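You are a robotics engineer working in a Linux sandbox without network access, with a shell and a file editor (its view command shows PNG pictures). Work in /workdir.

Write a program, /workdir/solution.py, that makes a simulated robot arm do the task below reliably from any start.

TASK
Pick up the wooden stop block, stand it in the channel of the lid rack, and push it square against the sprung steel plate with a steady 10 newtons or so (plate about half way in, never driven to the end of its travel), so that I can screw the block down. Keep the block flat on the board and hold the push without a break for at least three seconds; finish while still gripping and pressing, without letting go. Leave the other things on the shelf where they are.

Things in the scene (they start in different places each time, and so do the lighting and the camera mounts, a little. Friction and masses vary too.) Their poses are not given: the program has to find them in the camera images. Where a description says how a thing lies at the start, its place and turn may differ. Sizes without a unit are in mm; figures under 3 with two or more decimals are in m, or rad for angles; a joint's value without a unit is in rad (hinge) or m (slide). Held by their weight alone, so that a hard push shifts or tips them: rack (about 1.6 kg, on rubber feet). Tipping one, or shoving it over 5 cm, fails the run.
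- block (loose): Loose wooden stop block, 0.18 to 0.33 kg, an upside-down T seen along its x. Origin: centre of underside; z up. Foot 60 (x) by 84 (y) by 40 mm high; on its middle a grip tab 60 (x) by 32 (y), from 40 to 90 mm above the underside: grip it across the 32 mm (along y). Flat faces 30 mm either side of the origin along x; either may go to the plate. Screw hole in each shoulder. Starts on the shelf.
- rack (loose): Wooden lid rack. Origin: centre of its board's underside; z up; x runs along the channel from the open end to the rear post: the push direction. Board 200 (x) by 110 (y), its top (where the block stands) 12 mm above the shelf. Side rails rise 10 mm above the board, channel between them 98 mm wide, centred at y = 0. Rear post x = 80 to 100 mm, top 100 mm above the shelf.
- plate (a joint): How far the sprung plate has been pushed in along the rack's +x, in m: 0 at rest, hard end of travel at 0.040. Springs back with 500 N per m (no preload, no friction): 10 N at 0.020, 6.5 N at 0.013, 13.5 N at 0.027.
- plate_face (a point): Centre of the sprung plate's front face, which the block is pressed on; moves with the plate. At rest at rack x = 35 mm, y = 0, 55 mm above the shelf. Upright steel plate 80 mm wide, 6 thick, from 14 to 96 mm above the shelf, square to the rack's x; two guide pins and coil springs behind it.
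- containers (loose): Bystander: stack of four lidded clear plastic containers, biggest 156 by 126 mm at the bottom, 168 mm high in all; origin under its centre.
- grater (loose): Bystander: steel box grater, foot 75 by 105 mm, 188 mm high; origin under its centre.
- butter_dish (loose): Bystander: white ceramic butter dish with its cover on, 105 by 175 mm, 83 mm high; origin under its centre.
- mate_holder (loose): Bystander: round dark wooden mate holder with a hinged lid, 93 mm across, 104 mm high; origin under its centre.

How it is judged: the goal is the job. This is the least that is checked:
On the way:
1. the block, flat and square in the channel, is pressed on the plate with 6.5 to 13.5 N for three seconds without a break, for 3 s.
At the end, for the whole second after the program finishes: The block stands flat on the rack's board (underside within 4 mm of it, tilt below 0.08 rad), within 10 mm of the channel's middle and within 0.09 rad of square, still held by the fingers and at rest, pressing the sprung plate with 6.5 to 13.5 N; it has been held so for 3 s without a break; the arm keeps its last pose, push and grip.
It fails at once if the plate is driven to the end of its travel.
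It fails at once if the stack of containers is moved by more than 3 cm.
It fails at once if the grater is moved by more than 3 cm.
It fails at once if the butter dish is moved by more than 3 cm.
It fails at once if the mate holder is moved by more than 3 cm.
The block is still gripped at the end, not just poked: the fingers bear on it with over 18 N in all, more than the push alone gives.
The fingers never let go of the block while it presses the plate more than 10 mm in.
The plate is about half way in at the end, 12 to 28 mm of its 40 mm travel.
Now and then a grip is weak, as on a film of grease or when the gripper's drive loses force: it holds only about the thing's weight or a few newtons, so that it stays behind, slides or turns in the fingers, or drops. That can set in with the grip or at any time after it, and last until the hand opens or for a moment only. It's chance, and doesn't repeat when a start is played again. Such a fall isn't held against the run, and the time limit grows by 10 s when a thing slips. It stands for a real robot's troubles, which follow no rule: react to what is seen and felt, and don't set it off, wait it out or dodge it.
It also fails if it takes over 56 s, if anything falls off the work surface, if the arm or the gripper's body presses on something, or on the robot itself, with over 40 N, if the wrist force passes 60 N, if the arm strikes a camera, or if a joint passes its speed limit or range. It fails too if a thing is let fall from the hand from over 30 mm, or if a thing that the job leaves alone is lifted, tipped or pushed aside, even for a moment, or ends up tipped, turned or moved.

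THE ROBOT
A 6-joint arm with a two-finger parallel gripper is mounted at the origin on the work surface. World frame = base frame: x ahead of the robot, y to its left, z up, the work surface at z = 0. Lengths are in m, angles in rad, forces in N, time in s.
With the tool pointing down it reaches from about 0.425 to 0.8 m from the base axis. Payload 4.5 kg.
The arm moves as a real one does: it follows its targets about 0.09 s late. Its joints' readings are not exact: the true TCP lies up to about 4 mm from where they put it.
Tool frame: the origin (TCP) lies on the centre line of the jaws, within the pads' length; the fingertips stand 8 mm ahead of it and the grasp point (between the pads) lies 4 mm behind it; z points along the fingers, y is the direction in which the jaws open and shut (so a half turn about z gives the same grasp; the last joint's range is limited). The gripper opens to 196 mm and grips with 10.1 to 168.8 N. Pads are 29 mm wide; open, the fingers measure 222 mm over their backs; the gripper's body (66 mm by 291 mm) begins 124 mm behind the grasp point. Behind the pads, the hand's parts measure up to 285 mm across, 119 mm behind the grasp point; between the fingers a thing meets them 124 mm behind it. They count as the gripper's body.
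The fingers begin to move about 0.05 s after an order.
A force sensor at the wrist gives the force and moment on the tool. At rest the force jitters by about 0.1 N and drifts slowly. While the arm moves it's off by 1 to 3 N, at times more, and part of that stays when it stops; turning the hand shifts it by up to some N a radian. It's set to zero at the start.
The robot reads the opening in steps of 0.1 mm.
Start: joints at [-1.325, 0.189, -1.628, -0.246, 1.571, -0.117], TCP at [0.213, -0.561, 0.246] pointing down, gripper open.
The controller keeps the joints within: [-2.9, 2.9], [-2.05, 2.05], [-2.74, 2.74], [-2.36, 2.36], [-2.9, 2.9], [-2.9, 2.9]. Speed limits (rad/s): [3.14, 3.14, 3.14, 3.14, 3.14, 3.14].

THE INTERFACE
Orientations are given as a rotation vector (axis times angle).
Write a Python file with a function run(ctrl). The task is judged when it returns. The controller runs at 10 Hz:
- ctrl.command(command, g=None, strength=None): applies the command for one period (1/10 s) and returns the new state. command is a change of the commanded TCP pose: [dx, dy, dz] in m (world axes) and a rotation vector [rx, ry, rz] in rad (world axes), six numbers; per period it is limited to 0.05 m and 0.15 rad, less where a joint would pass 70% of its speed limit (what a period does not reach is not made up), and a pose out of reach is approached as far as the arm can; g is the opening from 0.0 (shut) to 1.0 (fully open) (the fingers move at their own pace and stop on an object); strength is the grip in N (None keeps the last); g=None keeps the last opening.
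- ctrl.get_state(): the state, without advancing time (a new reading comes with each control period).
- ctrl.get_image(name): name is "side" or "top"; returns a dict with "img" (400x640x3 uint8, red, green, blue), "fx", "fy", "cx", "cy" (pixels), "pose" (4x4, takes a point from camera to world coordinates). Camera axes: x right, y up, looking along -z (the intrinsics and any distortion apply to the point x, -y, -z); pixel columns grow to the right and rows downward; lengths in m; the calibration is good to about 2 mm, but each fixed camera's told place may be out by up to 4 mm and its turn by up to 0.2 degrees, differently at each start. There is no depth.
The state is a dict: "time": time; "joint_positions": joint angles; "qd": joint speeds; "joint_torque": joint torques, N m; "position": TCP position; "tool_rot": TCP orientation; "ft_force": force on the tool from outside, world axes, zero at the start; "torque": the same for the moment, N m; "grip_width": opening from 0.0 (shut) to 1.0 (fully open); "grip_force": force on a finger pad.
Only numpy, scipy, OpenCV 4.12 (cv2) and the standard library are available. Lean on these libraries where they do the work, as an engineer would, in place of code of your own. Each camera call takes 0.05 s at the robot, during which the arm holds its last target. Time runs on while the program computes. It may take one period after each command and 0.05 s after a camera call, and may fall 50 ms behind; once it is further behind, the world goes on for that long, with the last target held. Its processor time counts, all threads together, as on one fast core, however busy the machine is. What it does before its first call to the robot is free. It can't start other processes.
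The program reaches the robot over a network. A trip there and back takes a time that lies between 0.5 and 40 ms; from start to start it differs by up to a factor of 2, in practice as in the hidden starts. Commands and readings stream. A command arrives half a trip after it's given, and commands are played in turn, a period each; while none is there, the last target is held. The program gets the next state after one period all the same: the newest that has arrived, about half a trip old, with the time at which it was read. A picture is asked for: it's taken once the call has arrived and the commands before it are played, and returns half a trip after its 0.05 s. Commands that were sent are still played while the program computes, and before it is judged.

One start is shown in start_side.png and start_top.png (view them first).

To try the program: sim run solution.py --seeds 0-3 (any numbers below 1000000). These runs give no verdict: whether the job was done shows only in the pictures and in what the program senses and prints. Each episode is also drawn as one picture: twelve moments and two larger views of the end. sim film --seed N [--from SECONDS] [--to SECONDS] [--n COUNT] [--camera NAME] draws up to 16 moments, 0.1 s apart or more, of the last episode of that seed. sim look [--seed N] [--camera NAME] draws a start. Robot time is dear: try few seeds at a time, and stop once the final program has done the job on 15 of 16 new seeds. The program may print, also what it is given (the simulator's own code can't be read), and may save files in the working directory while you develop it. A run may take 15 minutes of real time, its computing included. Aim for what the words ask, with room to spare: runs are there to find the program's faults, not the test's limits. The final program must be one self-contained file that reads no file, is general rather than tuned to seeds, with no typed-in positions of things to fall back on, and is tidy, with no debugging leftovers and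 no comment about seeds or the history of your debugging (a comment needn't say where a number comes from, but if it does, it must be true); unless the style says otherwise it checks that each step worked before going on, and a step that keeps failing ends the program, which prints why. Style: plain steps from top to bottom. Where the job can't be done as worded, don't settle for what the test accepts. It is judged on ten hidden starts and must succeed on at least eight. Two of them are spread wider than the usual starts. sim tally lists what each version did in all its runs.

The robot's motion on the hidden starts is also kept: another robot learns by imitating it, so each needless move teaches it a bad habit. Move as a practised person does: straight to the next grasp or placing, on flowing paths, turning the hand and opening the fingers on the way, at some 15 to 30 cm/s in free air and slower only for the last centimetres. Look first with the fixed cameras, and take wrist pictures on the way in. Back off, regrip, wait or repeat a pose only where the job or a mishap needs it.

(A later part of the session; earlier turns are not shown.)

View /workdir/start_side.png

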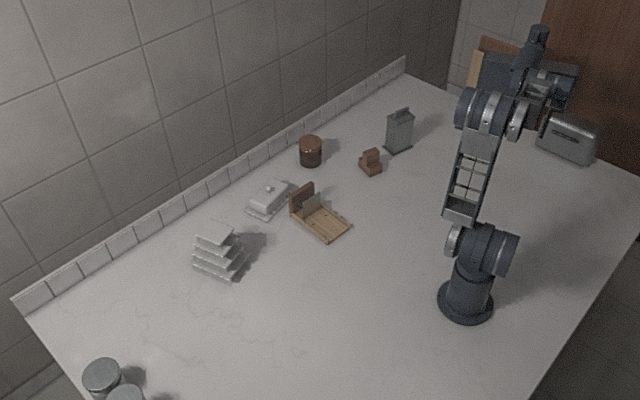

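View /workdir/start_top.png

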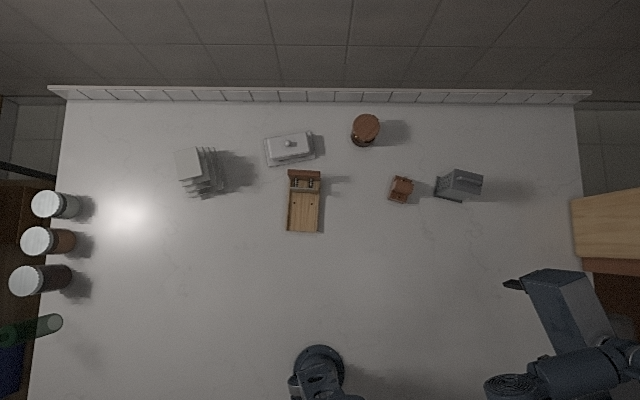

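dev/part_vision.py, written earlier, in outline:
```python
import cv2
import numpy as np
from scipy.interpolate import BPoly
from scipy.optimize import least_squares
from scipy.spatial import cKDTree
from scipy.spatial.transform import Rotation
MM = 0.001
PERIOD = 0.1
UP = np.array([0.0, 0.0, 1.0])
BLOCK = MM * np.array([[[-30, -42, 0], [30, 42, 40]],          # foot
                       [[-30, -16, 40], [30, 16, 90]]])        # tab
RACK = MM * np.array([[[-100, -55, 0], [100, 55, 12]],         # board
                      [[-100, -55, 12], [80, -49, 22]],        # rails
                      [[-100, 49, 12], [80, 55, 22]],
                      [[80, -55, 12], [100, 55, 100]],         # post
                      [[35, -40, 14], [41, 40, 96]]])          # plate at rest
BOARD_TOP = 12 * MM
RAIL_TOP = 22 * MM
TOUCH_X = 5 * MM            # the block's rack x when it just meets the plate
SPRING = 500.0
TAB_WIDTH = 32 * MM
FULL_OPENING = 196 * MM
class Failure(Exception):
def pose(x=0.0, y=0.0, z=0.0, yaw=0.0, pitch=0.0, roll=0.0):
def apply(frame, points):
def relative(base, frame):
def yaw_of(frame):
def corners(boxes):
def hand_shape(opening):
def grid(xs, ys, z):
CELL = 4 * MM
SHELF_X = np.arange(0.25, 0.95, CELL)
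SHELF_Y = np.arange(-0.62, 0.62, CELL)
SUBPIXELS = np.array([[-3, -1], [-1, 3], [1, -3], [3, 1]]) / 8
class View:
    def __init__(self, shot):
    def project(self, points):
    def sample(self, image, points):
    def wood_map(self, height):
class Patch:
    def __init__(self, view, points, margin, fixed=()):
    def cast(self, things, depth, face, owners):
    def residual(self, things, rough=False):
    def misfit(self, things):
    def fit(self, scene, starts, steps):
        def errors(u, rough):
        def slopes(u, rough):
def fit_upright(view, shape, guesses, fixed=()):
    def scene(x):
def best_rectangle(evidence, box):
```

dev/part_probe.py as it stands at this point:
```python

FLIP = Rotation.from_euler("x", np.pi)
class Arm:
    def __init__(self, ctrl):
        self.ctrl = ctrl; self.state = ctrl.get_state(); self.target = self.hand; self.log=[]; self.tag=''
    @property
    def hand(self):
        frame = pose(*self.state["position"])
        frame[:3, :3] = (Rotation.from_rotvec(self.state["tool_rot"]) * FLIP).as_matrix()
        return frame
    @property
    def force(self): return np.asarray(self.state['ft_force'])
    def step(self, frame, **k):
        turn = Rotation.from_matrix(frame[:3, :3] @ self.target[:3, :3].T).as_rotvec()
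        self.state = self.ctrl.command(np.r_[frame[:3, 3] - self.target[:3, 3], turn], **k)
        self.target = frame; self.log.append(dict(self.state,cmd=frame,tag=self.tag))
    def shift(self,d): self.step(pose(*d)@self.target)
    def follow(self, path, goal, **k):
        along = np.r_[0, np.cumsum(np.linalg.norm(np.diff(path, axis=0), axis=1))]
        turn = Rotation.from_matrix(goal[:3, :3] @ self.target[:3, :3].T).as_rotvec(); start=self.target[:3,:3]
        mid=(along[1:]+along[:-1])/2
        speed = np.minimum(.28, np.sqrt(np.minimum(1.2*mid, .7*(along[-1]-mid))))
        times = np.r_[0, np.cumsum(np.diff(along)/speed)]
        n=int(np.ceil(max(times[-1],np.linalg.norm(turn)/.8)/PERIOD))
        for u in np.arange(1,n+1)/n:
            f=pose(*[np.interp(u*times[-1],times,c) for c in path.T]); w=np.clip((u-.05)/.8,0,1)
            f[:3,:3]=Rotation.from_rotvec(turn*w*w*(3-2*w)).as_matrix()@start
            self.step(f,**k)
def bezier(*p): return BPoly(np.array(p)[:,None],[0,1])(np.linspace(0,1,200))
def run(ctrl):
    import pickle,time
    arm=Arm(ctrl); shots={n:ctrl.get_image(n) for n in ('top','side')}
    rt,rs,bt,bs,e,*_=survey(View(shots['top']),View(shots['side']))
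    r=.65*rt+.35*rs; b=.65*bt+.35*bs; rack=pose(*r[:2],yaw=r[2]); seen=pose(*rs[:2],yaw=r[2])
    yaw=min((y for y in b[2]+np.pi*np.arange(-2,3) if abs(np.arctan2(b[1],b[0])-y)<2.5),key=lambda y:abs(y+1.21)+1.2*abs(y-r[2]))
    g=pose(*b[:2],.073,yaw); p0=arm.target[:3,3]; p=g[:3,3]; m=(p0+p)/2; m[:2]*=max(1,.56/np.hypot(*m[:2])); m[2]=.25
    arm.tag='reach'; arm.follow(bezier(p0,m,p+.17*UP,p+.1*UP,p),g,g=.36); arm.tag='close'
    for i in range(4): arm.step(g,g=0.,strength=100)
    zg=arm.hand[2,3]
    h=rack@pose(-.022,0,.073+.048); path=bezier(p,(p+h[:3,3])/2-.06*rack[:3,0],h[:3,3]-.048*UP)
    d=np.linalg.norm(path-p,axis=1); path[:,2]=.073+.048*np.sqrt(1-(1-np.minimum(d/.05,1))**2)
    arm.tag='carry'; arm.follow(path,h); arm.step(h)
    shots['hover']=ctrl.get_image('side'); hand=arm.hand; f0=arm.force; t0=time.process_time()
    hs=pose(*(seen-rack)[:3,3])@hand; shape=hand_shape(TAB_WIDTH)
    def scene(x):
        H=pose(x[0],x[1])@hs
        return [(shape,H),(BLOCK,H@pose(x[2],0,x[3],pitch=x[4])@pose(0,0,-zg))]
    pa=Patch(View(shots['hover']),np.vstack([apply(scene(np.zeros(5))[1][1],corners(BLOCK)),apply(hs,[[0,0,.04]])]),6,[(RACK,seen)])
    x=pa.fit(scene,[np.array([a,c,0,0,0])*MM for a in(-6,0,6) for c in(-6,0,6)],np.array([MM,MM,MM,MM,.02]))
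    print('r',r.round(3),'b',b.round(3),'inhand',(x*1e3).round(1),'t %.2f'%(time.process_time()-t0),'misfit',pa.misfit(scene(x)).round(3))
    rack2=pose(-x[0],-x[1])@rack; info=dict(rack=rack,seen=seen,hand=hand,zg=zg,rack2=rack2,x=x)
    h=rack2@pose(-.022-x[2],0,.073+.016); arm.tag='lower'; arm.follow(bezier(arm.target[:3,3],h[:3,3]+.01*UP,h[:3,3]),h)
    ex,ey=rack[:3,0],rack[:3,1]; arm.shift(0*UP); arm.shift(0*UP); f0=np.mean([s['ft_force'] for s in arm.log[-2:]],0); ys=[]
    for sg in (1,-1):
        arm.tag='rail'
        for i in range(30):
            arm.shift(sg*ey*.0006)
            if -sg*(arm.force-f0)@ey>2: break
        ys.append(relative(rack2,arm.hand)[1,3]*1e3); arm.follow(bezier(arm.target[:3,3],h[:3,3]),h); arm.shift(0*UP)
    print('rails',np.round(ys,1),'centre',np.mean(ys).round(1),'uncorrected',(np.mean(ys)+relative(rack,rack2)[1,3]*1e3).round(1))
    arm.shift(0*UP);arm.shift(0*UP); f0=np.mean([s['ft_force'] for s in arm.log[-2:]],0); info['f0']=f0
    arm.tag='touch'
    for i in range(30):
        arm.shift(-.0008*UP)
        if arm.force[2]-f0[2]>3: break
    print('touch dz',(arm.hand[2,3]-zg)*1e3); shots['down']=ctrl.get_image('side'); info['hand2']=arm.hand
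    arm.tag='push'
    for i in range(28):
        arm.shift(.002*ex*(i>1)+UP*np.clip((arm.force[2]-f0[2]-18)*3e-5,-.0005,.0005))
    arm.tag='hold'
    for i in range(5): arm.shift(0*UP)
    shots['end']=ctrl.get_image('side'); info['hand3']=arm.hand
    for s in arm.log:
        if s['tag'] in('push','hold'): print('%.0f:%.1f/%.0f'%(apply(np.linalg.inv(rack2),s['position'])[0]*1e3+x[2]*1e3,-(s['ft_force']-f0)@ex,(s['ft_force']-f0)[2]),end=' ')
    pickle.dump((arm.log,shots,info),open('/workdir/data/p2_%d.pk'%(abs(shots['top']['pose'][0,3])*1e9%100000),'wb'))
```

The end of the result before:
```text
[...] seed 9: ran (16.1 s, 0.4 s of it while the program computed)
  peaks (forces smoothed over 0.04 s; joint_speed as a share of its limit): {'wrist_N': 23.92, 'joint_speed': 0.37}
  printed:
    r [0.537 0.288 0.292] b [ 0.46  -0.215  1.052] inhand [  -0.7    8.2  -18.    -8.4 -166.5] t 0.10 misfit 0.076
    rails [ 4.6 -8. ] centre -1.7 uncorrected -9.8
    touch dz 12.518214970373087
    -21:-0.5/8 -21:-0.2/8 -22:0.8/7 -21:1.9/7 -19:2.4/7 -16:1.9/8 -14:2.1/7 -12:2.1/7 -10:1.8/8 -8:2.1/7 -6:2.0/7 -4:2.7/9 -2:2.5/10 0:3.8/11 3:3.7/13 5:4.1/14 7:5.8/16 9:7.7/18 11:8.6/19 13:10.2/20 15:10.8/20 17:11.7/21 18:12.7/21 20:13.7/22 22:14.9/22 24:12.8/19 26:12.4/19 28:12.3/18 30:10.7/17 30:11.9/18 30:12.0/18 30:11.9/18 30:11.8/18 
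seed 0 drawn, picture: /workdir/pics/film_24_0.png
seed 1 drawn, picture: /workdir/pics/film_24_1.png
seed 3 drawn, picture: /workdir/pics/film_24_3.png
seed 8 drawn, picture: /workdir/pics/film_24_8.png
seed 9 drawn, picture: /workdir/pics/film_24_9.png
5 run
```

```bash
cd /workdir; cat > dev/t8.py <<'E'
import sys,pickle,glob,os; sys.path.insert(0,'dev')
import part_vision as P; from part_vision import *
np.set_printoptions(precision=1,suppress=True,linewidth=200)
D=[]
for f in sorted(glob.glob('data/p2_*'),key=os.path.getmtime):
    log,sh,I=pickle.load(open(f,'rb')); rack2=I['rack2']; inv=np.linalg.inv(rack2)
    ys=[apply(inv,a['position'])[1] for a,b in zip(log,log[1:]) if a['tag']=='rail']; yc=(max(ys)+min(ys))/2
    S=[s for s in log if s['tag']=='push'][3:]; X=np.array([apply(inv,s['position'])[0] for s in S]); F=np.array([-(s['ft_force']-I['f0'])@rack2[:3,0] for s in S]); N=np.array([(s['ft_force']-I['f0'])[2] for s in S])
    k=F.argmax()+1; o=least_squares(lambda p:p[0]*N[:k]+500*np.maximum(0,X[:k]-p[1]*MM)-F[:k],[.25,3.])
    h=apply(inv,I['hand'][:3,3]); truth=np.array([h[0]*1e3-o.x[1]+5,(h[1]-yc)*1e3]); print('mu_b %.2f'%o.x[0],'dmax %.1f'%(X[k-1]*1e3-o.x[1]),'rms %.2f'%o.fun.std(),truth)
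    D.append((sh,I,truth))
def paint(pa,things):
    _,face,ow=pa.cast(things,*pa.backdrop); f=face.reshape(*pa.shape,4)[...,0]
    return cv2.resize(f.astype(np.uint8),None,fx=8,fy=8,interpolation=cv2.INTER_NEAREST)
def crop(v,pts,m):
    px=v.project(pts); lo=(px.min(0)-m).astype(int); hi=(px.max(0)+m+1).astype(int)
    return cv2.resize(np.clip(v.rgb[lo[1]:hi[1],lo[0]:hi[0],::-1].clip(0)**.7*260,0,255).astype(np.uint8),None,fx=8,fy=8,interpolation=cv2.INTER_CUBIC),lo
if __name__=='__main__':
  tiles=[]
  for sh,I,truth in D:
    v=View(sh['hover']); seen=I['seen']; hs=pose(*(seen-I['rack'])[:3,3])@I['hand']; x=I['x']; H=pose(x[0],x[1])@hs
    B=H@pose(x[2],0,x[3],pitch=x[4])@pose(0,0,-I['zg']); Bt=seen@pose(*truth*MM,I['hand'][2,3]-I['zg']); col=[]
    for TT in (None,B,Bt):
        im,lo=crop(v,np.array([B[:3,3]+[0,0,.04]]),24)
        if TT is not None:
          for sp,T,c in ((BLOCK,TT,(0,255,0)),(hand_shape(.032)[:2],H,(255,255,0)),(RACK[1:3],seen,(0,0,255))):
            for b in sp:
                u=((v.project(apply(T,corners(b[None])))-lo+.5)*8).astype(np.int32)
                for i in range(8):
                    for k in (1,2,4):
                        if not i&k: cv2.line(im,u[i],u[i|k],c,1)
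        col.append(im[:384,:384])
    tiles.append(np.vstack(col))
  cv2.imwrite('pics/z.png',np.hstack(tiles))
E
python3 dev/t8.py
```

View /workdir/pics/z.png

```text
mu_b 0.32 dmax 19.4 rms 0.30 [-20.    3.6]
mu_b 0.23 dmax 17.6 rms 0.30 [-25.2   0.1]
mu_b 0.22 dmax 16.0 rms 0.25 [-23.5  -1.9]
mu_b 0.26 dmax 17.2 rms 0.24 [-28.4   5.6]
mu_b 0.28 dmax 17.8 rms 0.28 [-38.2   8.9]
```

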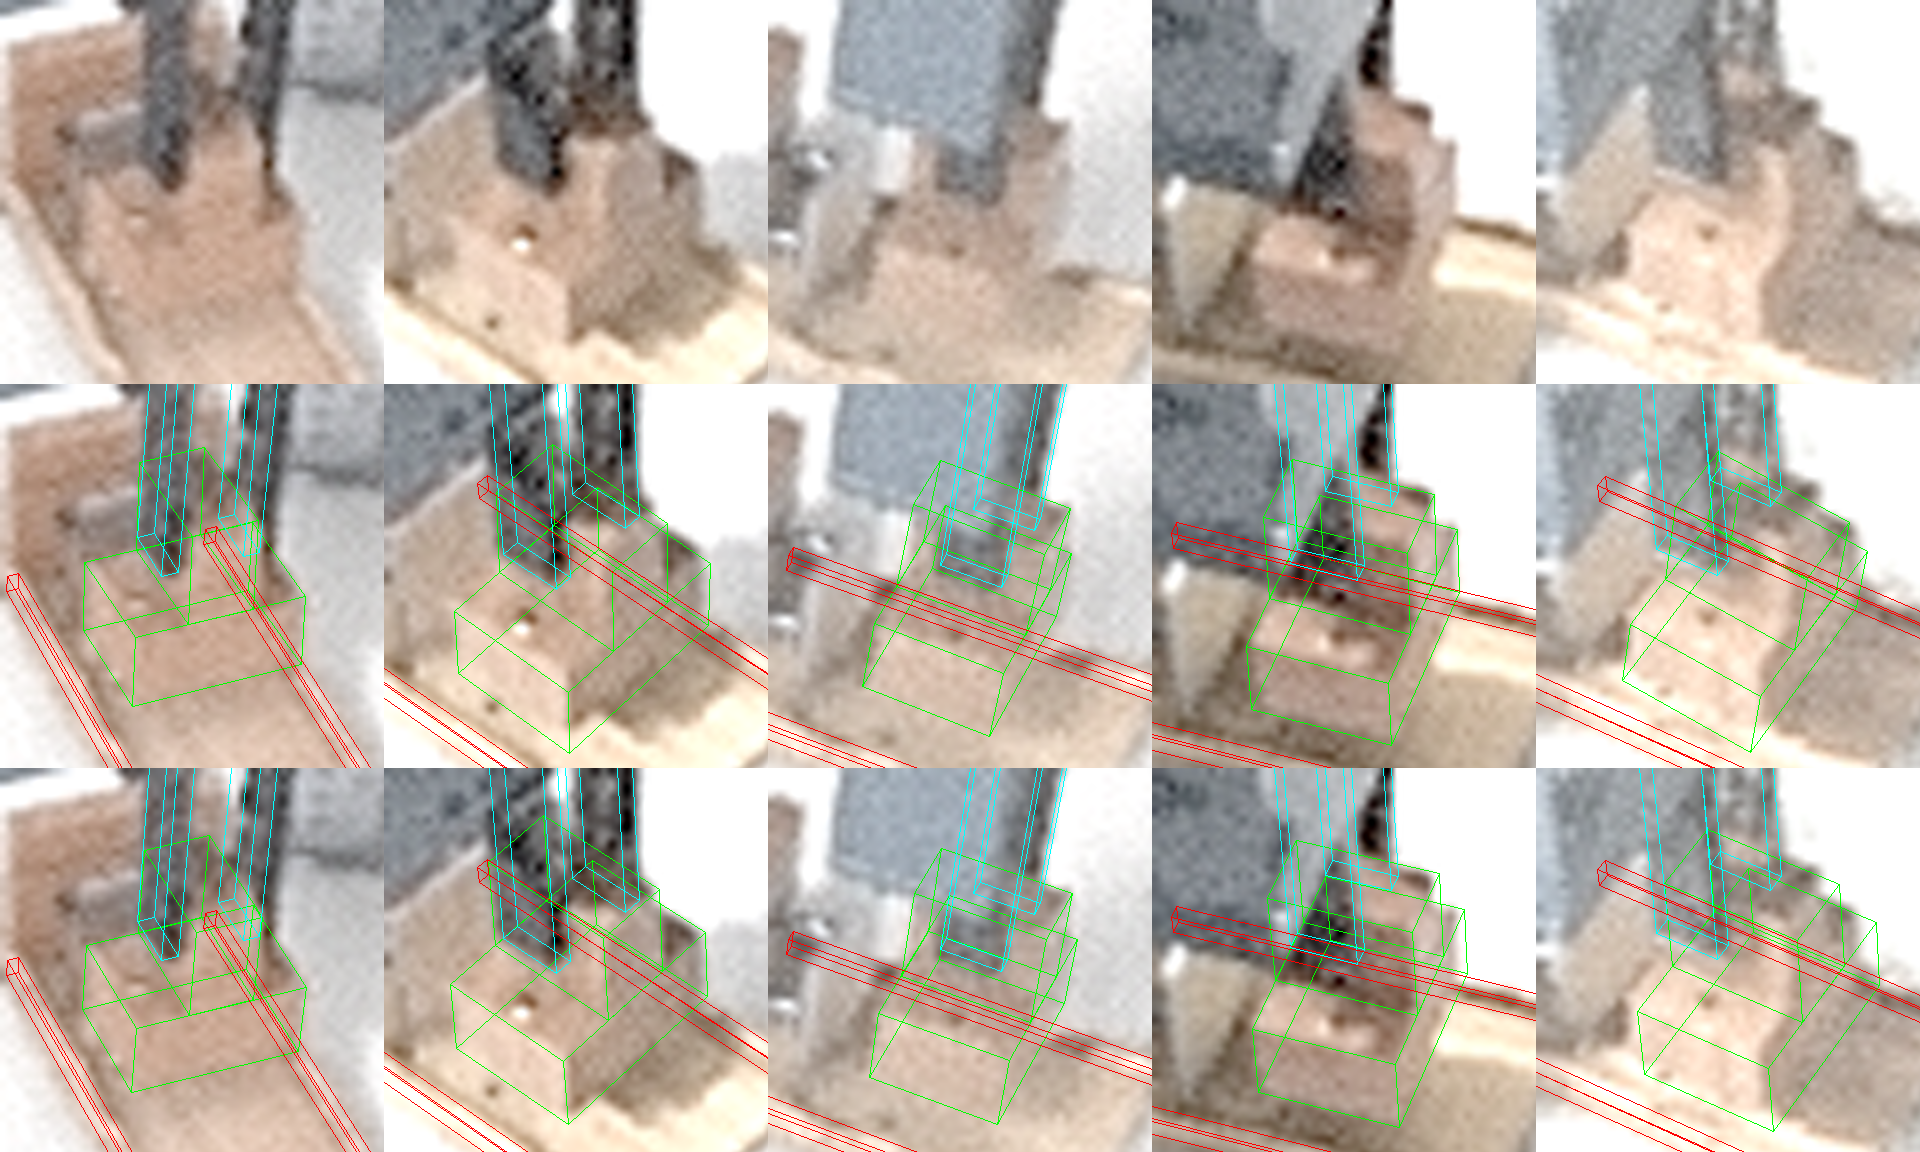

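```bash
cd /workdir; cat > dev/t9.py <<'E'
from t8 import *
def hshape(w,t1,t2,tip,body=130):
    g=16
    return MM*np.array([[[-w,g,tip],[w,g+t1,25]],[[-w,-g-t1,tip],[w,-g,25]],[[-w,g,25],[w,g+t2,128]],[[-w,-g-t2,25],[w,-g,128]],[[-33,-145,body],[33,145,240]]])
def test(shape,free=False,top=.04,margin=6):
    out=[]
    for sh,I,truth in D:
      for n,hand in (('hover',I['hand']),('down',I['hand2'])):
        seen=I['seen']; hs=pose(*(seen-I['rack'])[:3,3])@hand
        def scene(x):
            H=pose(x[0],x[1])@hs
            return [(shape(x[3:]) if free else shape,H),(BLOCK,H@pose(x[2],0,-I['zg']))]
        e=[14,8,8,-8,130] if free else []
        pa=Patch(View(sh[n]),np.vstack([apply(scene(np.r_[0,0,0,e])[1][1],corners(BLOCK)),apply(hs,[[0,0,top]])]),margin,[(RACK,seen)])
        x=pa.fit(scene,[np.r_[a*MM,c*MM,0,e] for a in(-6,0,6) for c in(-6,0,6)],np.r_[MM,MM,MM,np.ones(len(e))])
        est=relative(seen,scene(x)[1][1])[:2,3]*1e3; tr=truth+(relative(I['rack'],hand)-relative(I['rack'],I['hand']))[:2,3]*1e3
        out.append(np.r_[est-tr,x[2]*1e3,x[3:]])
    return np.array(out)
for P.SHADE in (.15,.4,1):
    print(P.SHADE); print(test(hand_shape(.032)).T)
P.SHADE=.4
o=test(lambda e:hshape(*e),True); print(o.T,np.median(o,0))
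E
cd dev; ln -sfn ../data data; ln -sfn ../pics pics; ln -sfn . dev; OPENBLAS_NUM_THREADS=1 python3 t9.py
```

```text
mu_b 0.32 dmax 19.4 rms 0.30 [-20.    3.6]
mu_b 0.23 dmax 17.6 rms 0.30 [-25.2   0.1]
mu_b 0.22 dmax 16.0 rms 0.25 [-23.5  -1.9]
mu_b 0.26 dmax 17.2 rms 0.24 [-28.4   5.6]
mu_b 0.28 dmax 17.8 rms 0.28 [-38.2   8.9]
0.15
[[  0.3   0.1  -4.5  -6.    2.9   4.1   3.1   3.    4.    1.5]
 [  0.    0.7   2.8   2.4  -4.4  -4.   -0.2   0.1   0.1  -1.9]
 [  2.4   2.2  -5.   -8.2   2.9   3.7  -3.2  -2.6 -13.  -16. ]]
0.4
[[  1.7  -1.2  -3.8  -5.    1.5   1.5   2.6   2.7   5.4   1.6]
 [ -0.6   0.5   1.7   1.3  -4.2  -3.8  -0.1   0.2  -1.8  -2.4]
 [  3.2   4.2  -4.   -6.2   1.7   1.1  -2.7  -2.5 -11.8 -15.7]]
1
[[  2.1  -1.5  -3.1  -4.7   1.1   1.1   2.5   2.8   6.7   1.6]
 [ -0.7   0.4   1.3   1.3  -4.1  -3.1  -0.2   0.1  -3.3  -3.7]
 [  6.    5.3  -3.4  -5.1   1.4   1.   -2.6  -2.4 -11.2 -16.1]]
[[  3.2  -0.8  -4.7  -5.    1.   -0.2   1.7   2.8   1.3   1.2]
 [ -1.7   0.4   2.1   2.   -2.3   1.3   2.1  -0.3   6.1  -1.7]
 [  7.   -3.8  -5.5  -6.    2.9   1.5   2.2  -0.2 -10.7 -15.1]
 [ 12.8  24.1  13.   13.1  11.8  12.    8.8  10.8  15.4  14.5]
 [ 12.2  11.3  11.7  13.   22.3  13.5  10.1  12.3  10.3  11.8]
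 [ 14.4  12.7  12.6  10.9   2.2   4.5  33.3  35.5   8.6  12. ]
 [ -9.8  -6.7  -2.4  -1.3   2.9  -2.8  -9.8 -12.3   4.1  -2.4]
 [132.1 121.6 129.5 132.5 134.1 137.5 143.5 135.2 144.3 135.7]] [  1.1   0.9  -2.   12.9  12.   12.3  -2.6 134.6]
```

```bash
cd /workdir; python3 - <<'E'
s=open('dev/part_probe.py').read()
s=s.replace("    zg=arm.hand[2,3]\n","    zg=arm.hand[2,3]; shots['grip']=ctrl.get_image('side'); hand0=arm.hand\n")
s=s.replace("info=dict(","info=dict(hand0=hand0,fits=(rt,rs,bt,bs),")
s=s.replace("H@pose(x[2],0,x[3],pitch=x[4])@pose(0,0,-zg)","H@pose(x[2],0,-zg)").replace("np.array([a,c,0,0,0])","np.array([a,c,0])").replace("np.array([MM,MM,MM,MM,.02])","np.array([MM,MM,MM])")
s=s.replace("""    for i in range(28):
        arm.shift(.002*ex*(i>1)+UP*np.clip((arm.force[2]-f0[2]-18)*3e-5,-.0005,.0005))""","""    for i in range(24):
        arm.shift(.0025*ex*(i>1)+UP*np.clip((arm.force[2]-f0[2]-np.clip(10+1.7*i,15,34))*4e-5,-.0007,.0007))""")
s=s.replace("    for s in arm.log:","    arm.tag='fuse'\n    for i in range(4): arm.step(arm.target,strength=15)\n    print('fuse',(arm.force-f0).round(1),arm.state['grip_force'])\n    for s in arm.log:")
open('dev/part_probe.py','w').write(s)
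E
cat dev/part_vision.py dev/part_probe.py > dev/probe2.py; sim run dev/probe2.py --seeds 2,5,10,11,13,14 | grep -v -e drawn -e printed;  python3 -c "
import sys; sys.path.insert(0,'dev'); import t8"
```

```text
seed 2: ran (17.22 s, 0.33 s of it while the program computed)
  peaks (forces smoothed over 0.04 s; joint_speed as a share of its limit): {'wrist_N': 38.97, 'joint_speed': 0.2}
    r [ 0.589 -0.156 -0.394] b [0.465 0.286 0.801] inhand [ 4.5  2.9 -5.3] t 0.06 misfit 0.064
    rails [ 7.3 -5.4] centre 0.9 uncorrected -3.5
    touch dz 12.368843468351598
    fuse [-11.    4.7  28.2] 15.000991076231003
    -20:2.6/12 -20:3.0/14 -20:5.1/18 -18:4.4/16 -15:3.9/16 -13:3.9/16 -10:4.3/17 -8:4.5/18 -5:5.0/19 -2:5.5/21 0:5.4/22 3:5.9/23 6:7.5/26 8:9.6/29 11:12.1/32 13:13.6/34 16:15.5/35 18:16.8/36 21:18.0/37 23:18.0/36 25:17.0/35 28:16.3/34 30:16.9/33 33:17.1/34 35:15.5/33 35:17.0/34 35:16.7/34 35:16.8/34 35:16.8/34 
seed 5: stopped at 8.68 s: the force at the wrist passed 60 N (8.68 s, 0.33 s of it while the program computed)
  peaks (forces smoothed over 0.04 s; joint_speed as a share of its limit): {'wrist_N': 60.0, 'joint_speed': 0.23}
    r [ 0.47   0.087 -0.199] b [ 0.603 -0.258 -0.681] inhand [ 3.1  3.1 -4.6] t 0.06 misfit 0.269
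    rails [1.5 1.1] centre 1.3 uncorrected -2.4
    touch dz 21.916841680700017
seed 10: ran (17.1 s, 0.33 s of it while the program computed)
  peaks (forces smoothed over 0.04 s; joint_speed as a share of its limit): {'wrist_N': 38.29, 'joint_speed': 0.56}
    r [ 0.507 -0.279 -0.338] b [0.465 0.226 1.251] inhand [1.4 8.4 0.6] t 0.05 misfit 0.067
    rails [ 8.  -4.3] centre 1.9 uncorrected -6.5
    touch dz 12.409171898353888
    fuse [-10.4   4.4  26.7] 14.997501522302628
    -20:2.9/13 -20:3.2/15 -20:5.6/19 -18:3.6/16 -15:3.7/16 -13:3.9/16 -10:4.5/17 -8:5.0/18 -5:4.7/19 -2:5.4/20 0:6.6/24 3:8.3/27 5:10.6/29 8:11.8/31 10:13.2/33 13:15.1/35 15:16.3/35 18:17.7/36 20:15.6/33 23:15.7/33 25:15.1/33 28:14.7/33 30:15.5/33 33:15.5/33 35:13.6/32 35:15.1/33 35:15.1/33 35:15.2/33 35:15.3/33 
seed 11: ran (16.38 s, 0.36 s of it while the program computed)
  peaks (forces smoothed over 0.04 s; joint_speed as a share of its limit): {'wrist_N': 35.73, 'joint_speed': 0.23}
    r [ 0.585 -0.185 -0.458] b [ 0.484  0.162 -0.026] inhand [ 1.1  5.9 -4.2] t 0.04 misfit 0.083
    rails [ 8.1 -4.8] centre 1.7 uncorrected -4.1
    touch dz 12.329597188586131
    fuse [-9.2  5.7 28.3] 15.00026062130928
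    -20:2.6/12 -20:3.1/13 -20:4.8/17 -18:3.9/16 -15:3.8/16 -13:3.9/16 -10:3.9/17 -7:4.6/18 -5:4.5/19 -2:4.9/20 0:6.6/23 3:9.0/26 6:10.7/28 8:12.6/31 11:13.9/33 13:16.2/34 16:14.8/33 18:14.7/33 21:15.3/33 23:14.9/33 26:15.5/33 28:14.7/33 31:14.6/33 33:15.3/34 35:13.7/33 36:14.9/34 36:15.0/34 36:14.9/34 36:15.0/34 
seed 13: ran (21.42 s, 0.31 s of it while the program computed)
  peaks (forces smoothed over 0.04 s; joint_speed as a share of its limit): {'wrist_N': 5.66, 'joint_speed': 0.21}
    r [ 0.497  0.109 -0.226] b [ 0.569 -0.077 -0.177] inhand [ 3.2 14.8  1.6] t 0.06 misfit 0.168
    rails [ 17.1 -17.9] centre -0.4 uncorrected -15.6
    touch dz -7.624715727369197
    fuse [-3.9  1.4  3.7] 2.0562533126212656
    -22:0.0/0 -22:-0.6/0 -22:0.2/-1 -20:0.2/-0 -17:0.6/1 -14:-0.3/-0 -12:0.3/0 -9:0.1/0 -7:0.4/-0 -4:-0.4/-0 -2:1.3/-0 1:0.7/0 3:0.3/0 6:-0.1/0 8:0.0/-0 11:0.3/-0 13:0.3/-0 16:0.1/-1 18:-0.3/0 21:0.1/-0 24:0.3/-0 26:0.4/1 28:1.8/2 31:3.2/3 33:3.7/3 33:4.3/4 33:4.1/4 33:4.3/4 33:4.3/3 
seed 14: ran (15.99 s, 0.33 s of it while the program computed)
  peaks (forces smoothed over 0.04 s; joint_speed as a share of its limit): {'wrist_N': 37.62, 'joint_speed': 0.16}
    r [0.6   0.279 0.373] b [ 0.66 -0.12  0.27] inhand [ 1.1  5.4 -5.1] t 0.06 misfit 0.061
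    rails [ 5.4 -6.9] centre -0.8 uncorrected -5.4
    touch dz 12.369361869313853
    fuse [-7.7 -2.4 26.9] 14.997021853923798
    -21:2.0/10 -21:2.2/12 -20:3.6/16 -18:2.8/15 -15:3.1/15 -13:2.8/16 -10:3.5/17 -8:3.8/18 -5:3.7/19 -2:4.0/20 0:4.8/22 3:4.7/23 6:4.8/25 8:6.4/27 11:8.3/30 13:9.8/32 16:11.8/34 18:13.4/34 21:14.5/35 23:16.0/36 26:14.2/34 28:14.2/34 31:13.9/33 33:13.8/33 35:12.4/33 36:13.9/33 36:13.8/33 36:13.7/34 36:13.9/33 
6 run
mu_b 0.32 dmax 19.4 rms 0.30 [-20.    3.6]
mu_b 0.23 dmax 17.6 rms 0.30 [-25.2   0.1]
mu_b 0.22 dmax 16.0 rms 0.25 [-23.5  -1.9]
mu_b 0.26 dmax 17.2 rms 0.24 [-28.4   5.6]
mu_b 0.28 dmax 17.8 rms 0.28 [-38.2   8.9]
mu_b 0.24 dmax 15.1 rms 0.19 [-21.   4.]
mu_b 0.25 dmax 17.3 rms 0.23 [-22.8   3.5]
mu_b 0.25 dmax 18.2 rms 0.33 [-17.5   6.6]
mu_b 0.20 dmax 17.1 rms 0.20 [-25.6   4.6]
mu_b 0.15 dmax 5.5 rms 0.36 [-40.6  15. ]
```

```bash
cd /workdir; sim film --seed 5 --from 3 --to 7.5 --n 16; sim film --seed 13 --from 3 --to 7.5 --n 16; python3 - <<'E'
import pickle,glob,os,numpy as np
np.set_printoptions(precision=1,suppress=True,linewidth=200)
for f in sorted(glob.glob('data/p2_*'),key=os.path.getmtime):
    log,sh,I=pickle.load(open(f,'rb')); x=I['rack'][:2,3]*1e3; print(f,x)
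    if abs(x[0]-497)<2 or abs(x[0]-537)<2:
        for s in log:
            if s['tag'] in('close','carry','lower'): print('  %.2f'%s['time'],s['tag'],s['position']*1e3,s['ft_force'],s['torque']*100,'%.1f %.1f'%(s['grip_width']*196,s['grip_force']))
E
```

```text
picture: /workdir/pics/part_0_5.png
picture: /workdir/pics/part_1_13.png
data/p2_14496.pk [ 540.1 -236.4]
data/p2_51133.pk [527.3 264.7]
data/p2_24657.pk [ 410.6 -157.4]
data/p2_47607.pk [533.9 230.4]
data/p2_81710.pk [537.1 287.9]
  3.49 close [ 460.  -215.5   74.5] [-1.   0.3 -1.2] [-0.6 -1.9 -1.9] 68.9 0.0
  3.59 close [ 460.1 -215.5   74.1] [-0.3  0.5 -0.5] [-0.5 -1.7 -1.2] 51.8 0.0
  3.69 close [ 460.2 -215.5   74.1] [-4.9  2.3  4.5] [ 38.   89.4 -18.1] 31.5 99.8
  3.79 close [ 460.2 -215.6   74.1] [-0.9  1.5  2.5] [33.1 15.9 -2.2] 31.5 99.6
  3.89 carry [ 459.5 -215.1   74.3] [ 0.1  0.3 -5.7] [  4.2 -15.1  -1.7] 31.5 99.6
  3.99 carry [ 458.1 -213.5   80.8] [-0.4  0.8 -4.9] [-4.4 -2.2 -3.4] 31.5 99.6
  4.09 carry [ 458.  -210.2   92.1] [-0.5 -1.7 -5.3] [-29.   -8.5  -2. ] 31.5 99.6
  4.19 carry [ 457.1 -199.9  105.8] [-0.7 -1.4 -2.2] [-40.1  -6.   -1.3] 31.5 99.6
  4.29 carry [ 456.5 -181.   117.9] [-1.1 -1.   0.3] [-30.2  -8.1  -1.9] 31.5 99.6
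  4.39 carry [ 454.7 -155.1  121.3] [-1.1  0.2 -2.3] [-1.8  0.7 -1.7] 31.5 99.6
  4.49 carry [ 453.  -127.7  121.2] [-1.1  1.1 -2.7] [ 1.7  1.8 -2.1] 31.5 99.6
  4.59 carry [ 452.2 -100.4  120.9] [-1.   0.8 -3.3] [ 0.9  1.6 -1.9] 31.5 99.6
  4.69 carry [452.4 -73.2 120.8] [-0.7 -0.5 -3.2] [ 0.8 -0.8 -1.4] 31.5 99.6
  4.79 carry [453.3 -46.  120.8] [-0.5  0.  -2.7] [ 0.3  0.4 -2.4] 31.5 99.6
  4.89 carry [454.8 -18.9 120.8] [-0.2  1.7 -2.5] [-1.4 -6.5 -2.3] 31.5 99.6
  4.99 carry [456.8   8.2 120.9] [-1.  -0.4 -3.2] [ 2.   1.2 -1.7] 31.5 99.6
  5.09 carry [459.8  35.2 121. ] [-0.6  0.1 -3. ] [ 0.8  0.1 -1.7] 31.5 99.6
  5.19 carry [463.5  62.  121. ] [-1.9  0.3 -3.7] [ 1.1 -0.2 -1.2] 31.5 99.6
  5.29 carry [468.   88.8 121.2] [ 0.7 -0.  -4.1] [-0.2  0.2 -1.5] 31.5 99.6
  5.39 carry [473.1 115.6 121.4] [-0.1  0.8 -3.1] [ 0.5 -1.1 -1.9] 31.5 99.6
  5.49 carry [478.5 142.1 121.4] [-2.5  0.5 -3.9] [ 1.5 -0.5 -0.5] 31.5 99.6
  5.59 carry [484.4 168.4 121.4] [-0.4 -0.3 -2.9] [ 4.7 -2.4 -1.6] 31.5 99.6
  5.69 carry [490.5 193.4 121.4] [-0.8 -0.7 -3.5] [12.5 -6.  -1.5] 31.5 99.6
  5.79 carry [496.3 215.5 121.3] [ 0.1  1.3 -3.9] [13.9 -6.4 -1.3] 31.5 99.6
  5.89 carry [501.4 234.3 121.3] [ 0.5  1.1 -4. ] [13.  -5.8 -1.2] 31.5 99.6
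  5.99 carry [506.  249.8 121.3] [ 0.6  2.4 -3.3] [12.8 -7.5 -2.3] 31.5 99.6
  6.09 carry [509.7 262.1 121.3] [ 0.6  1.5 -3.3] [13.2 -5.5 -2.2] 31.5 99.6
  6.19 carry [512.8 271.3 121.4] [-0.2  2.1 -3.9] [12.9 -8.9 -1.5] 31.5 99.6
  6.29 carry [514.8 277.5 121.6] [-0.4  1.3 -3.5] [12.8 -7.9 -0.8] 31.5 99.6
  6.39 carry [515.8 280.6 121.6] [-0.6  1.4 -3.9] [12.3 -9.1 -1. ] 31.5 99.6
  6.62 lower [516.2 281.  121.4] [-1.1  0.5 -2.7] [-2.2  1.  -1. ] 31.5 99.6
  6.72 lower [518.1 281.1 118.6] [-1.6  0.4 -2. ] [ 4.1  9.7 -1.1] 31.5 99.6
  6.83 lower [523.1 280.4 112.3] [-0.4  1.  -2.1] [ 1.8  0.2 -1.5] 31.5 99.6
  6.92 lower [528.5 279.2 103.4] [ 0.2  0.3 -3.3] [ -2.8 -11.8  -1.1] 31.5 99.6
  7.03 lower [532.  278.4  96. ] [-0.5  0.1 -5.3] [-4.1 -8.4 -0.7] 31.5 99.6
  7.12 lower [534.1 278.3  92.1] [ 0.2  0.2 -4.4] [ -1.1 -12.1  -0.4] 31.5 99.6
  7.22 lower [534.3 278.2  90.1] [-0.1  0.4 -4.3] [ 0.4 -3.1 -1.1] 31.5 99.6
  7.33 lower [534.3 278.2  90. ] [-0.3  0.6 -3.5] [-0.6 -3.8 -1.1] 31.5 99.6
data/p2_51811.pk [ 585.1 -185.2]
data/p2_13261.pk [ 589.2 -155.7]
data/p2_5694.pk [ 507.4 -279.3]
data/p2_22437.pk [600.  278.7]
data/p2_18036.pk [496.7 109.2]
  3.63 close [569.5 -76.6  74.6] [ 1.1 -0.3 -0.9] [0.2 1.3 0.8] 68.0 0.0
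  3.73 close [569.6 -76.6  74.2] [ 0.9 -0.4  0.3] [-0.4 -0.1  0.9] 50.1 0.0
  3.83 close [569.6 -76.7  74.2] [1.4 1.4 0.5] [ 4.6 -8.7  0.8] 31.5 100.0
  3.93 close [569.6 -76.7  74.2] [0.1 0.1 2.9] [-0.2 23.  -0.4] 31.5 100.0
  4.11 carry [568.8 -76.6  74.3] [ 1.1 -0.3 -4.7] [-0.4 -6.   1.5] 31.8 24.3
  4.21 carry [566.9 -76.1  80.7] [ 0.3 -0.6 -4.2] [-15.4   0.3   0.4] 31.8 24.1
  4.31 carry [564.9 -73.8  92.3] [ 2.1 -2.2 -3.1] [-20.7 -14.9   2.2] 31.7 24.1
  4.41 carry [559.4 -66.6 107.2] [ 2.8 -3.3  1.5] [-20.4 -21.8   0.1] 7.8 0.0
  4.51 carry [547.6 -52.4 118.9] [ 2.1 -2.2  3.1] [-16.9 -14.4  -0.8] 0.9 0.0
  4.61 carry [531.1 -32.5 122.3] [ 0.1 -1.5  1.5] [-2.5  2.4  0.9] 0.4 0.0
  4.71 carry [514.8 -10.7 122.1] [-0.8 -1.1  0.3] [-1.8  4.1  2.4] 0.4 0.0
  4.81 carry [500.8  11.8 122. ] [-0.5 -0.7  0.4] [ 1.8  8.4 -0.1] 0.4 0.0
  4.91 carry [489.9  33.5 122. ] [ 0.2 -0.2 -0.7] [4.6 8.  0.9] 0.4 0.0
  5.01 carry [482.2  53.3 122. ] [-0.7 -0.5  0. ] [4.8 8.  1.2] 0.4 0.0
  5.11 carry [477.6  70.8 122. ] [-0.3 -0.3 -0.2] [6.6 7.9 1.3] 0.4 0.0
  5.21 carry [475.1  85.5 122. ] [-0.1  0.9 -0.2] [ 6.5  9.1 -0.3] 0.4 0.0
  5.31 carry [474.4  97.2 122.2] [0.6 0.7 0.3] [8.  3.4 0.8] 0.4 0.0
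  5.41 carry [474.7 105.8 122.2] [ 0.1  0.2 -0.3] [8.6 1.5 1.4] 0.4 0.0
  5.51 carry [475.3 111.2 122.1] [0.6 0.5 0.2] [ 7.6 -0.3  0.6] 0.4 0.0
  5.61 carry [475.5 113.5 122. ] [0.5 0.2 0.4] [ 7.8 -0.   1.3] 0.4 0.0
  5.78 lower [475.6 113.6 121.6] [1.1 0.3 0.5] [ 7.5 -0.3  0.9] 0.4 0.0
  5.88 lower [475.3 111.9 118.9] [0.8 0.7 2. ] [ 8.  -2.8 -0.7] 0.4 0.0
  5.97 lower [473.7 107.8 111.7] [0.6 0.6 2. ] [ 2.   1.1 -0.2] 0.4 0.0
  6.08 lower [472.  103.3 102.8] [ 0.3 -0.4 -0.3] [-5.4  4.6  0.8] 0.4 0.0
  6.17 lower [470.9 100.5  95.8] [ 0.5  0.1 -0.1] [-4.4  3.6 -0.4] 0.4 0.0
  6.28 lower [470.6  99.5  91.5] [0.6 0.  0.1] [-1.5  3.3  0.1] 0.4 0.0
  6.38 lower [470.6  99.3  89.9] [ 0.7 -0.3  0.2] [0.1 1.9 0. ] 0.4 0.0
  6.47 lower [470.8  99.2  89.9] [ 0.7 -0.2  0.3] [ 0.7  1.1 -0.1] 0.4 0.0
```

View /workdir/pics/part_0_5.png

View /workdir/pics/part_1_13.png

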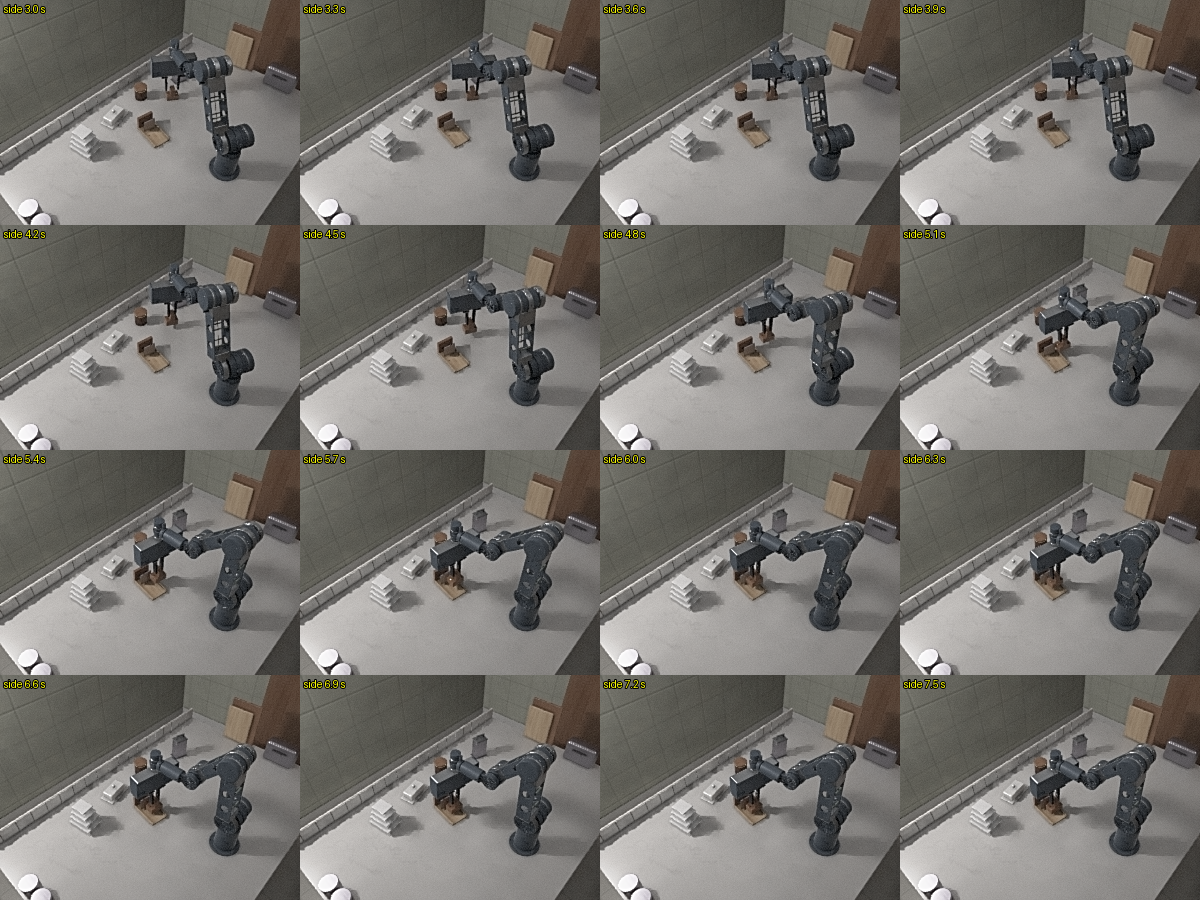

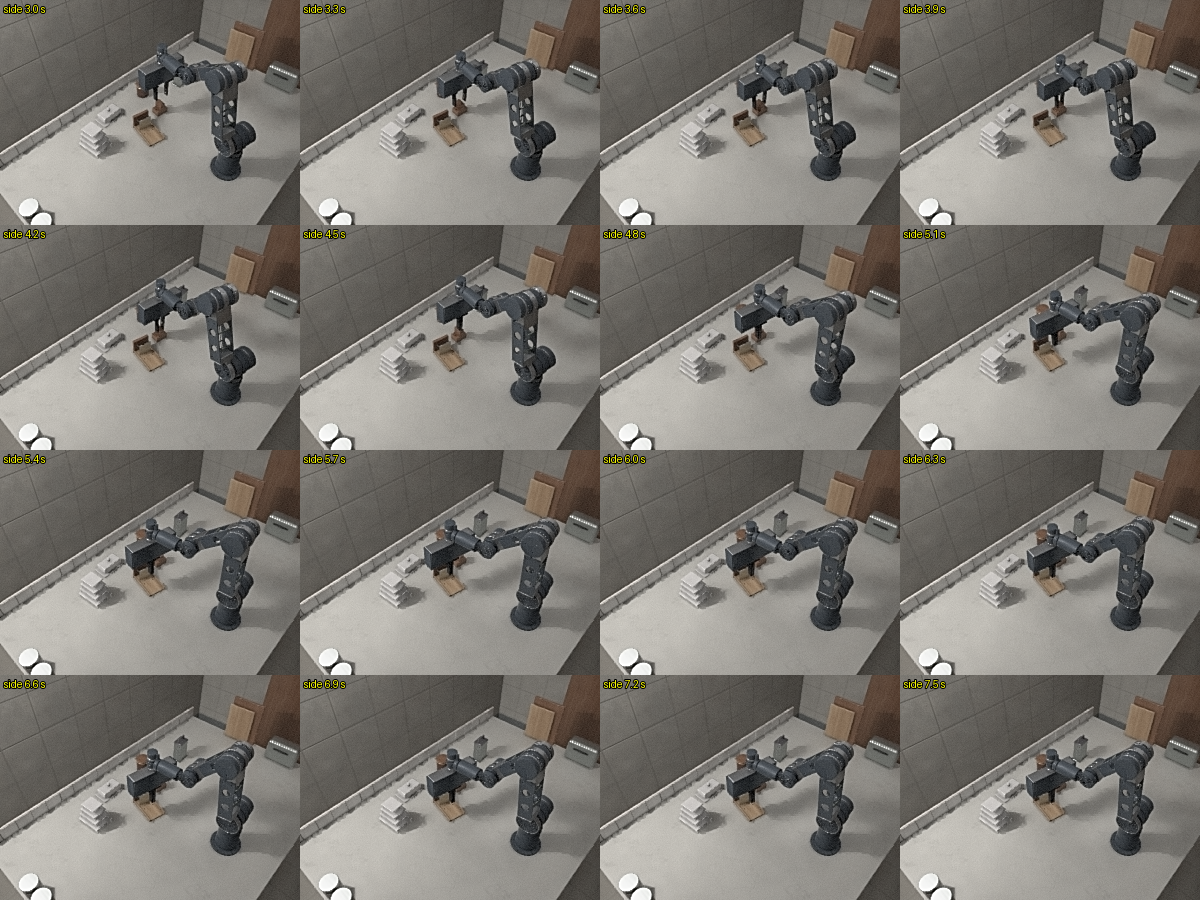

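```bash
cd /workdir; cat > dev/t10.py <<'E'
from t8 import *
D=[d for d in D if abs(d[2][0])<35]
def hshape(w,t,tip,body=134):
    g=16
    return MM*np.array([[[-w,g,tip],[w,g+t,128]],[[-w,-g-t,tip],[w,-g,128]],[[-33,-145,body],[33,145,240]]])
def test(shape,n,key,free=False,top=.04,margin=6):
    out=[]
    for sh,I,truth in D:
        if n not in sh: continue
        hand=I[key]; seen=I['seen']; hs=pose(*(seen-I['rack'])[:3,3])@hand
        def scene(x):
            H=pose(x[0],x[1])@hs
            return [(shape(x[3:]) if free else shape,H),(BLOCK,H@pose(x[2],0,-I['zg']))]
        e=[14,10,-6] if free else []
        pa=Patch(View(sh[n]),np.vstack([apply(scene(np.r_[0,0,0,e])[1][1],corners(BLOCK)),apply(hs,[[0,0,top]])]),margin,[(RACK,seen)])
        x=pa.fit(scene,[np.r_[a*MM,c*MM,0,e] for a in(-6,0,6) for c in(-6,0,6)],np.r_[MM,MM,MM,np.ones(len(e))])
        est=relative(pose(-x[0],-x[1])@I['rack'],I['hand']@pose(x[2]))[:2,3]*1e3
        out.append(np.r_[est-truth,x[2]*1e3,100*pa.misfit(scene(x)),x[3:]])
    return np.array(out)
if __name__=='__main__':
  for P.SHADE in (.15,.4):
    for c in ((14,8,-8),(14,12,-8),(14,12,-4),(13,12,-6)):
      for n,k in (('grip','hand0'),('hover','hand')):
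        o=test(hshape(*c),n,k); print(P.SHADE,c,n,'x',o[:,0],'y',o[:,1],'rms',np.sqrt((o[:,:2]**2).mean(0)),'mis',o[:,3].max().round())
  print(test(lambda e:hshape(*e),'grip','hand0',True))
E
cat > dev/t11.py <<'E'
import sys,pickle; sys.path.insert(0,'dev')
from part_vision import *
T=[];U=[]
for s in range(16):
    d=pickle.load(open(f'data/s{s}.pkl','rb')); t,v=[View(d[n][0]) for n in ('top','side')]; r=survey(t,v)
    v.camera=pose(*((r[0]-r[1]+r[2]-r[3])/2)[:2])@v.camera
    g=grid(SHELF_X,SHELF_Y,0.); a,b=[cv2.GaussianBlur(np.log(w.sample(w.rgb,g).mean(2)+.05),(0,0),1) for w in (t,v)]
    e=a-b; e-=cv2.medianBlur(np.uint8(np.clip(e*200+128,0,255)),61)/200-.64
    T.append(np.clip(np.abs(e)*1200,0,255)[::-1,::-1])
cv2.imwrite('pics/z.png',np.vstack([np.hstack(T[i*4:i*4+4]) for i in range(4)]).astype(np.uint8))
E
cd dev; OPENBLAS_NUM_THREADS=1 python3 t10.py | grep -v mu_b; python3 t11.py
```

View /workdir/pics/z.png

```text
0.15 (14, 8, -8) grip x [-5.8  0.  -6.2  1.2] y [-1.  -5.5 -4.5 -2.1] rms [4.3 3.7] mis 6.0
0.15 (14, 8, -8) hover x [ 0.2 -5.7  2.3  2.6 -7.8 -1.6 -5.7  0.6] y [ 0.1  3.7 -1.3  0.4  1.8  0.5  1.9 -0.4] rms [4.2 1.7] mis 8.0
0.15 (14, 12, -8) grip x [-4.5  0.  -6.2  1.7] y [-2.  -5.5 -4.8 -2.8] rms [3.9 4. ] mis 5.0
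0.15 (14, 12, -8) hover x [ 2.1 -3.8  2.   2.7 -5.5  0.  -3.   2.2] y [-0.9  2.3 -2.6  0.1  0.5 -0.9  0.5 -1.3] rms [3.  1.4] mis 8.0
0.15 (14, 12, -4) grip x [-4.9  0.  -5.5  1.4] y [-1.8 -5.5 -4.2 -2. ] rms [3.8 3.7] mis 5.0
0.15 (14, 12, -4) hover x [ 1.2 -4.5  1.6  2.8 -6.6 -1.3 -5.3  1. ] y [-0.4  3.8 -1.5  0.4  1.4  0.1  2.2 -0.4] rms [3.6 1.7] mis 8.0
0.15 (13, 12, -6) grip x [-4.9  0.  -5.8  1.4] y [-2.  -5.5 -4.7 -2.2] rms [3.9 3.9] mis 5.0
0.15 (13, 12, -6) hover x [ 1.7 -3.9  1.8  2.8 -6.  -0.6 -3.8  1.2] y [-0.5  2.3 -2.3  0.1  1.  -0.3  1.4 -0.8] rms [3.2 1.3] mis 8.0
0.4 (14, 8, -8) grip x [-6.2 -0.3 -6.3  0.6] y [-1.8 -5.6 -4.2 -1.1] rms [4.4 3.6] mis 6.0
0.4 (14, 8, -8) hover x [ 1.6 -5.   0.8  2.2 -7.4 -1.1 -4.9  0.3] y [-0.5  3.1 -1.6  0.5  1.  -0.5  1.3 -0.7] rms [3.8 1.4] mis 8.0
0.4 (14, 12, -8) grip x [-5.4 -0.3 -5.7  1. ] y [-2.1 -5.6 -3.6 -2. ] rms [4.  3.6] mis 6.0
0.4 (14, 12, -8) hover x [ 2.9 -3.2  0.9  2.3 -4.8 -0.1 -2.1  0.5] y [-1.6  1.4 -2.4  0.1 -0.3 -1.5  0.  -1.2] rms [2.6 1.3] mis 8.0
0.4 (14, 12, -4) grip x [-5.5 -0.3 -5.9  0.4] y [-2.  -5.6 -3.6 -0.5] rms [4.  3.5] mis 6.0
0.4 (14, 12, -4) hover x [ 2.  -4.6  1.1  2.4 -6.4 -0.7 -5.3  0.3] y [-0.7  3.1 -1.7  0.2  0.5 -1.   2.2 -0.6] rms [3.6 1.6] mis 8.0
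0.4 (13, 12, -6) grip x [-5.4 -0.3 -5.3  0.8] y [-2.2 -5.6 -3.3 -1.2] rms [3.8 3.5] mis 6.0
0.4 (13, 12, -6) hover x [ 2.3 -3.4  1.1  2.4 -4.8 -0.5 -3.2  0.3] y [-0.9  1.5 -2.   0.3  0.  -1.1  0.6 -0.7] rms [2.7 1.1] mis 8.0
[[ -5.5  -2.1   0.2   5.6  12.6  13.4  -3.8]
 [ -0.2  -5.5   0.    1.9  14.   10.   -6. ]
 [ -8.   -5.9   2.4   3.3  17.3  13.2 -13.2]
 [  0.6  -0.9  -5.2   4.6  14.6  15.3  -0.4]]
```

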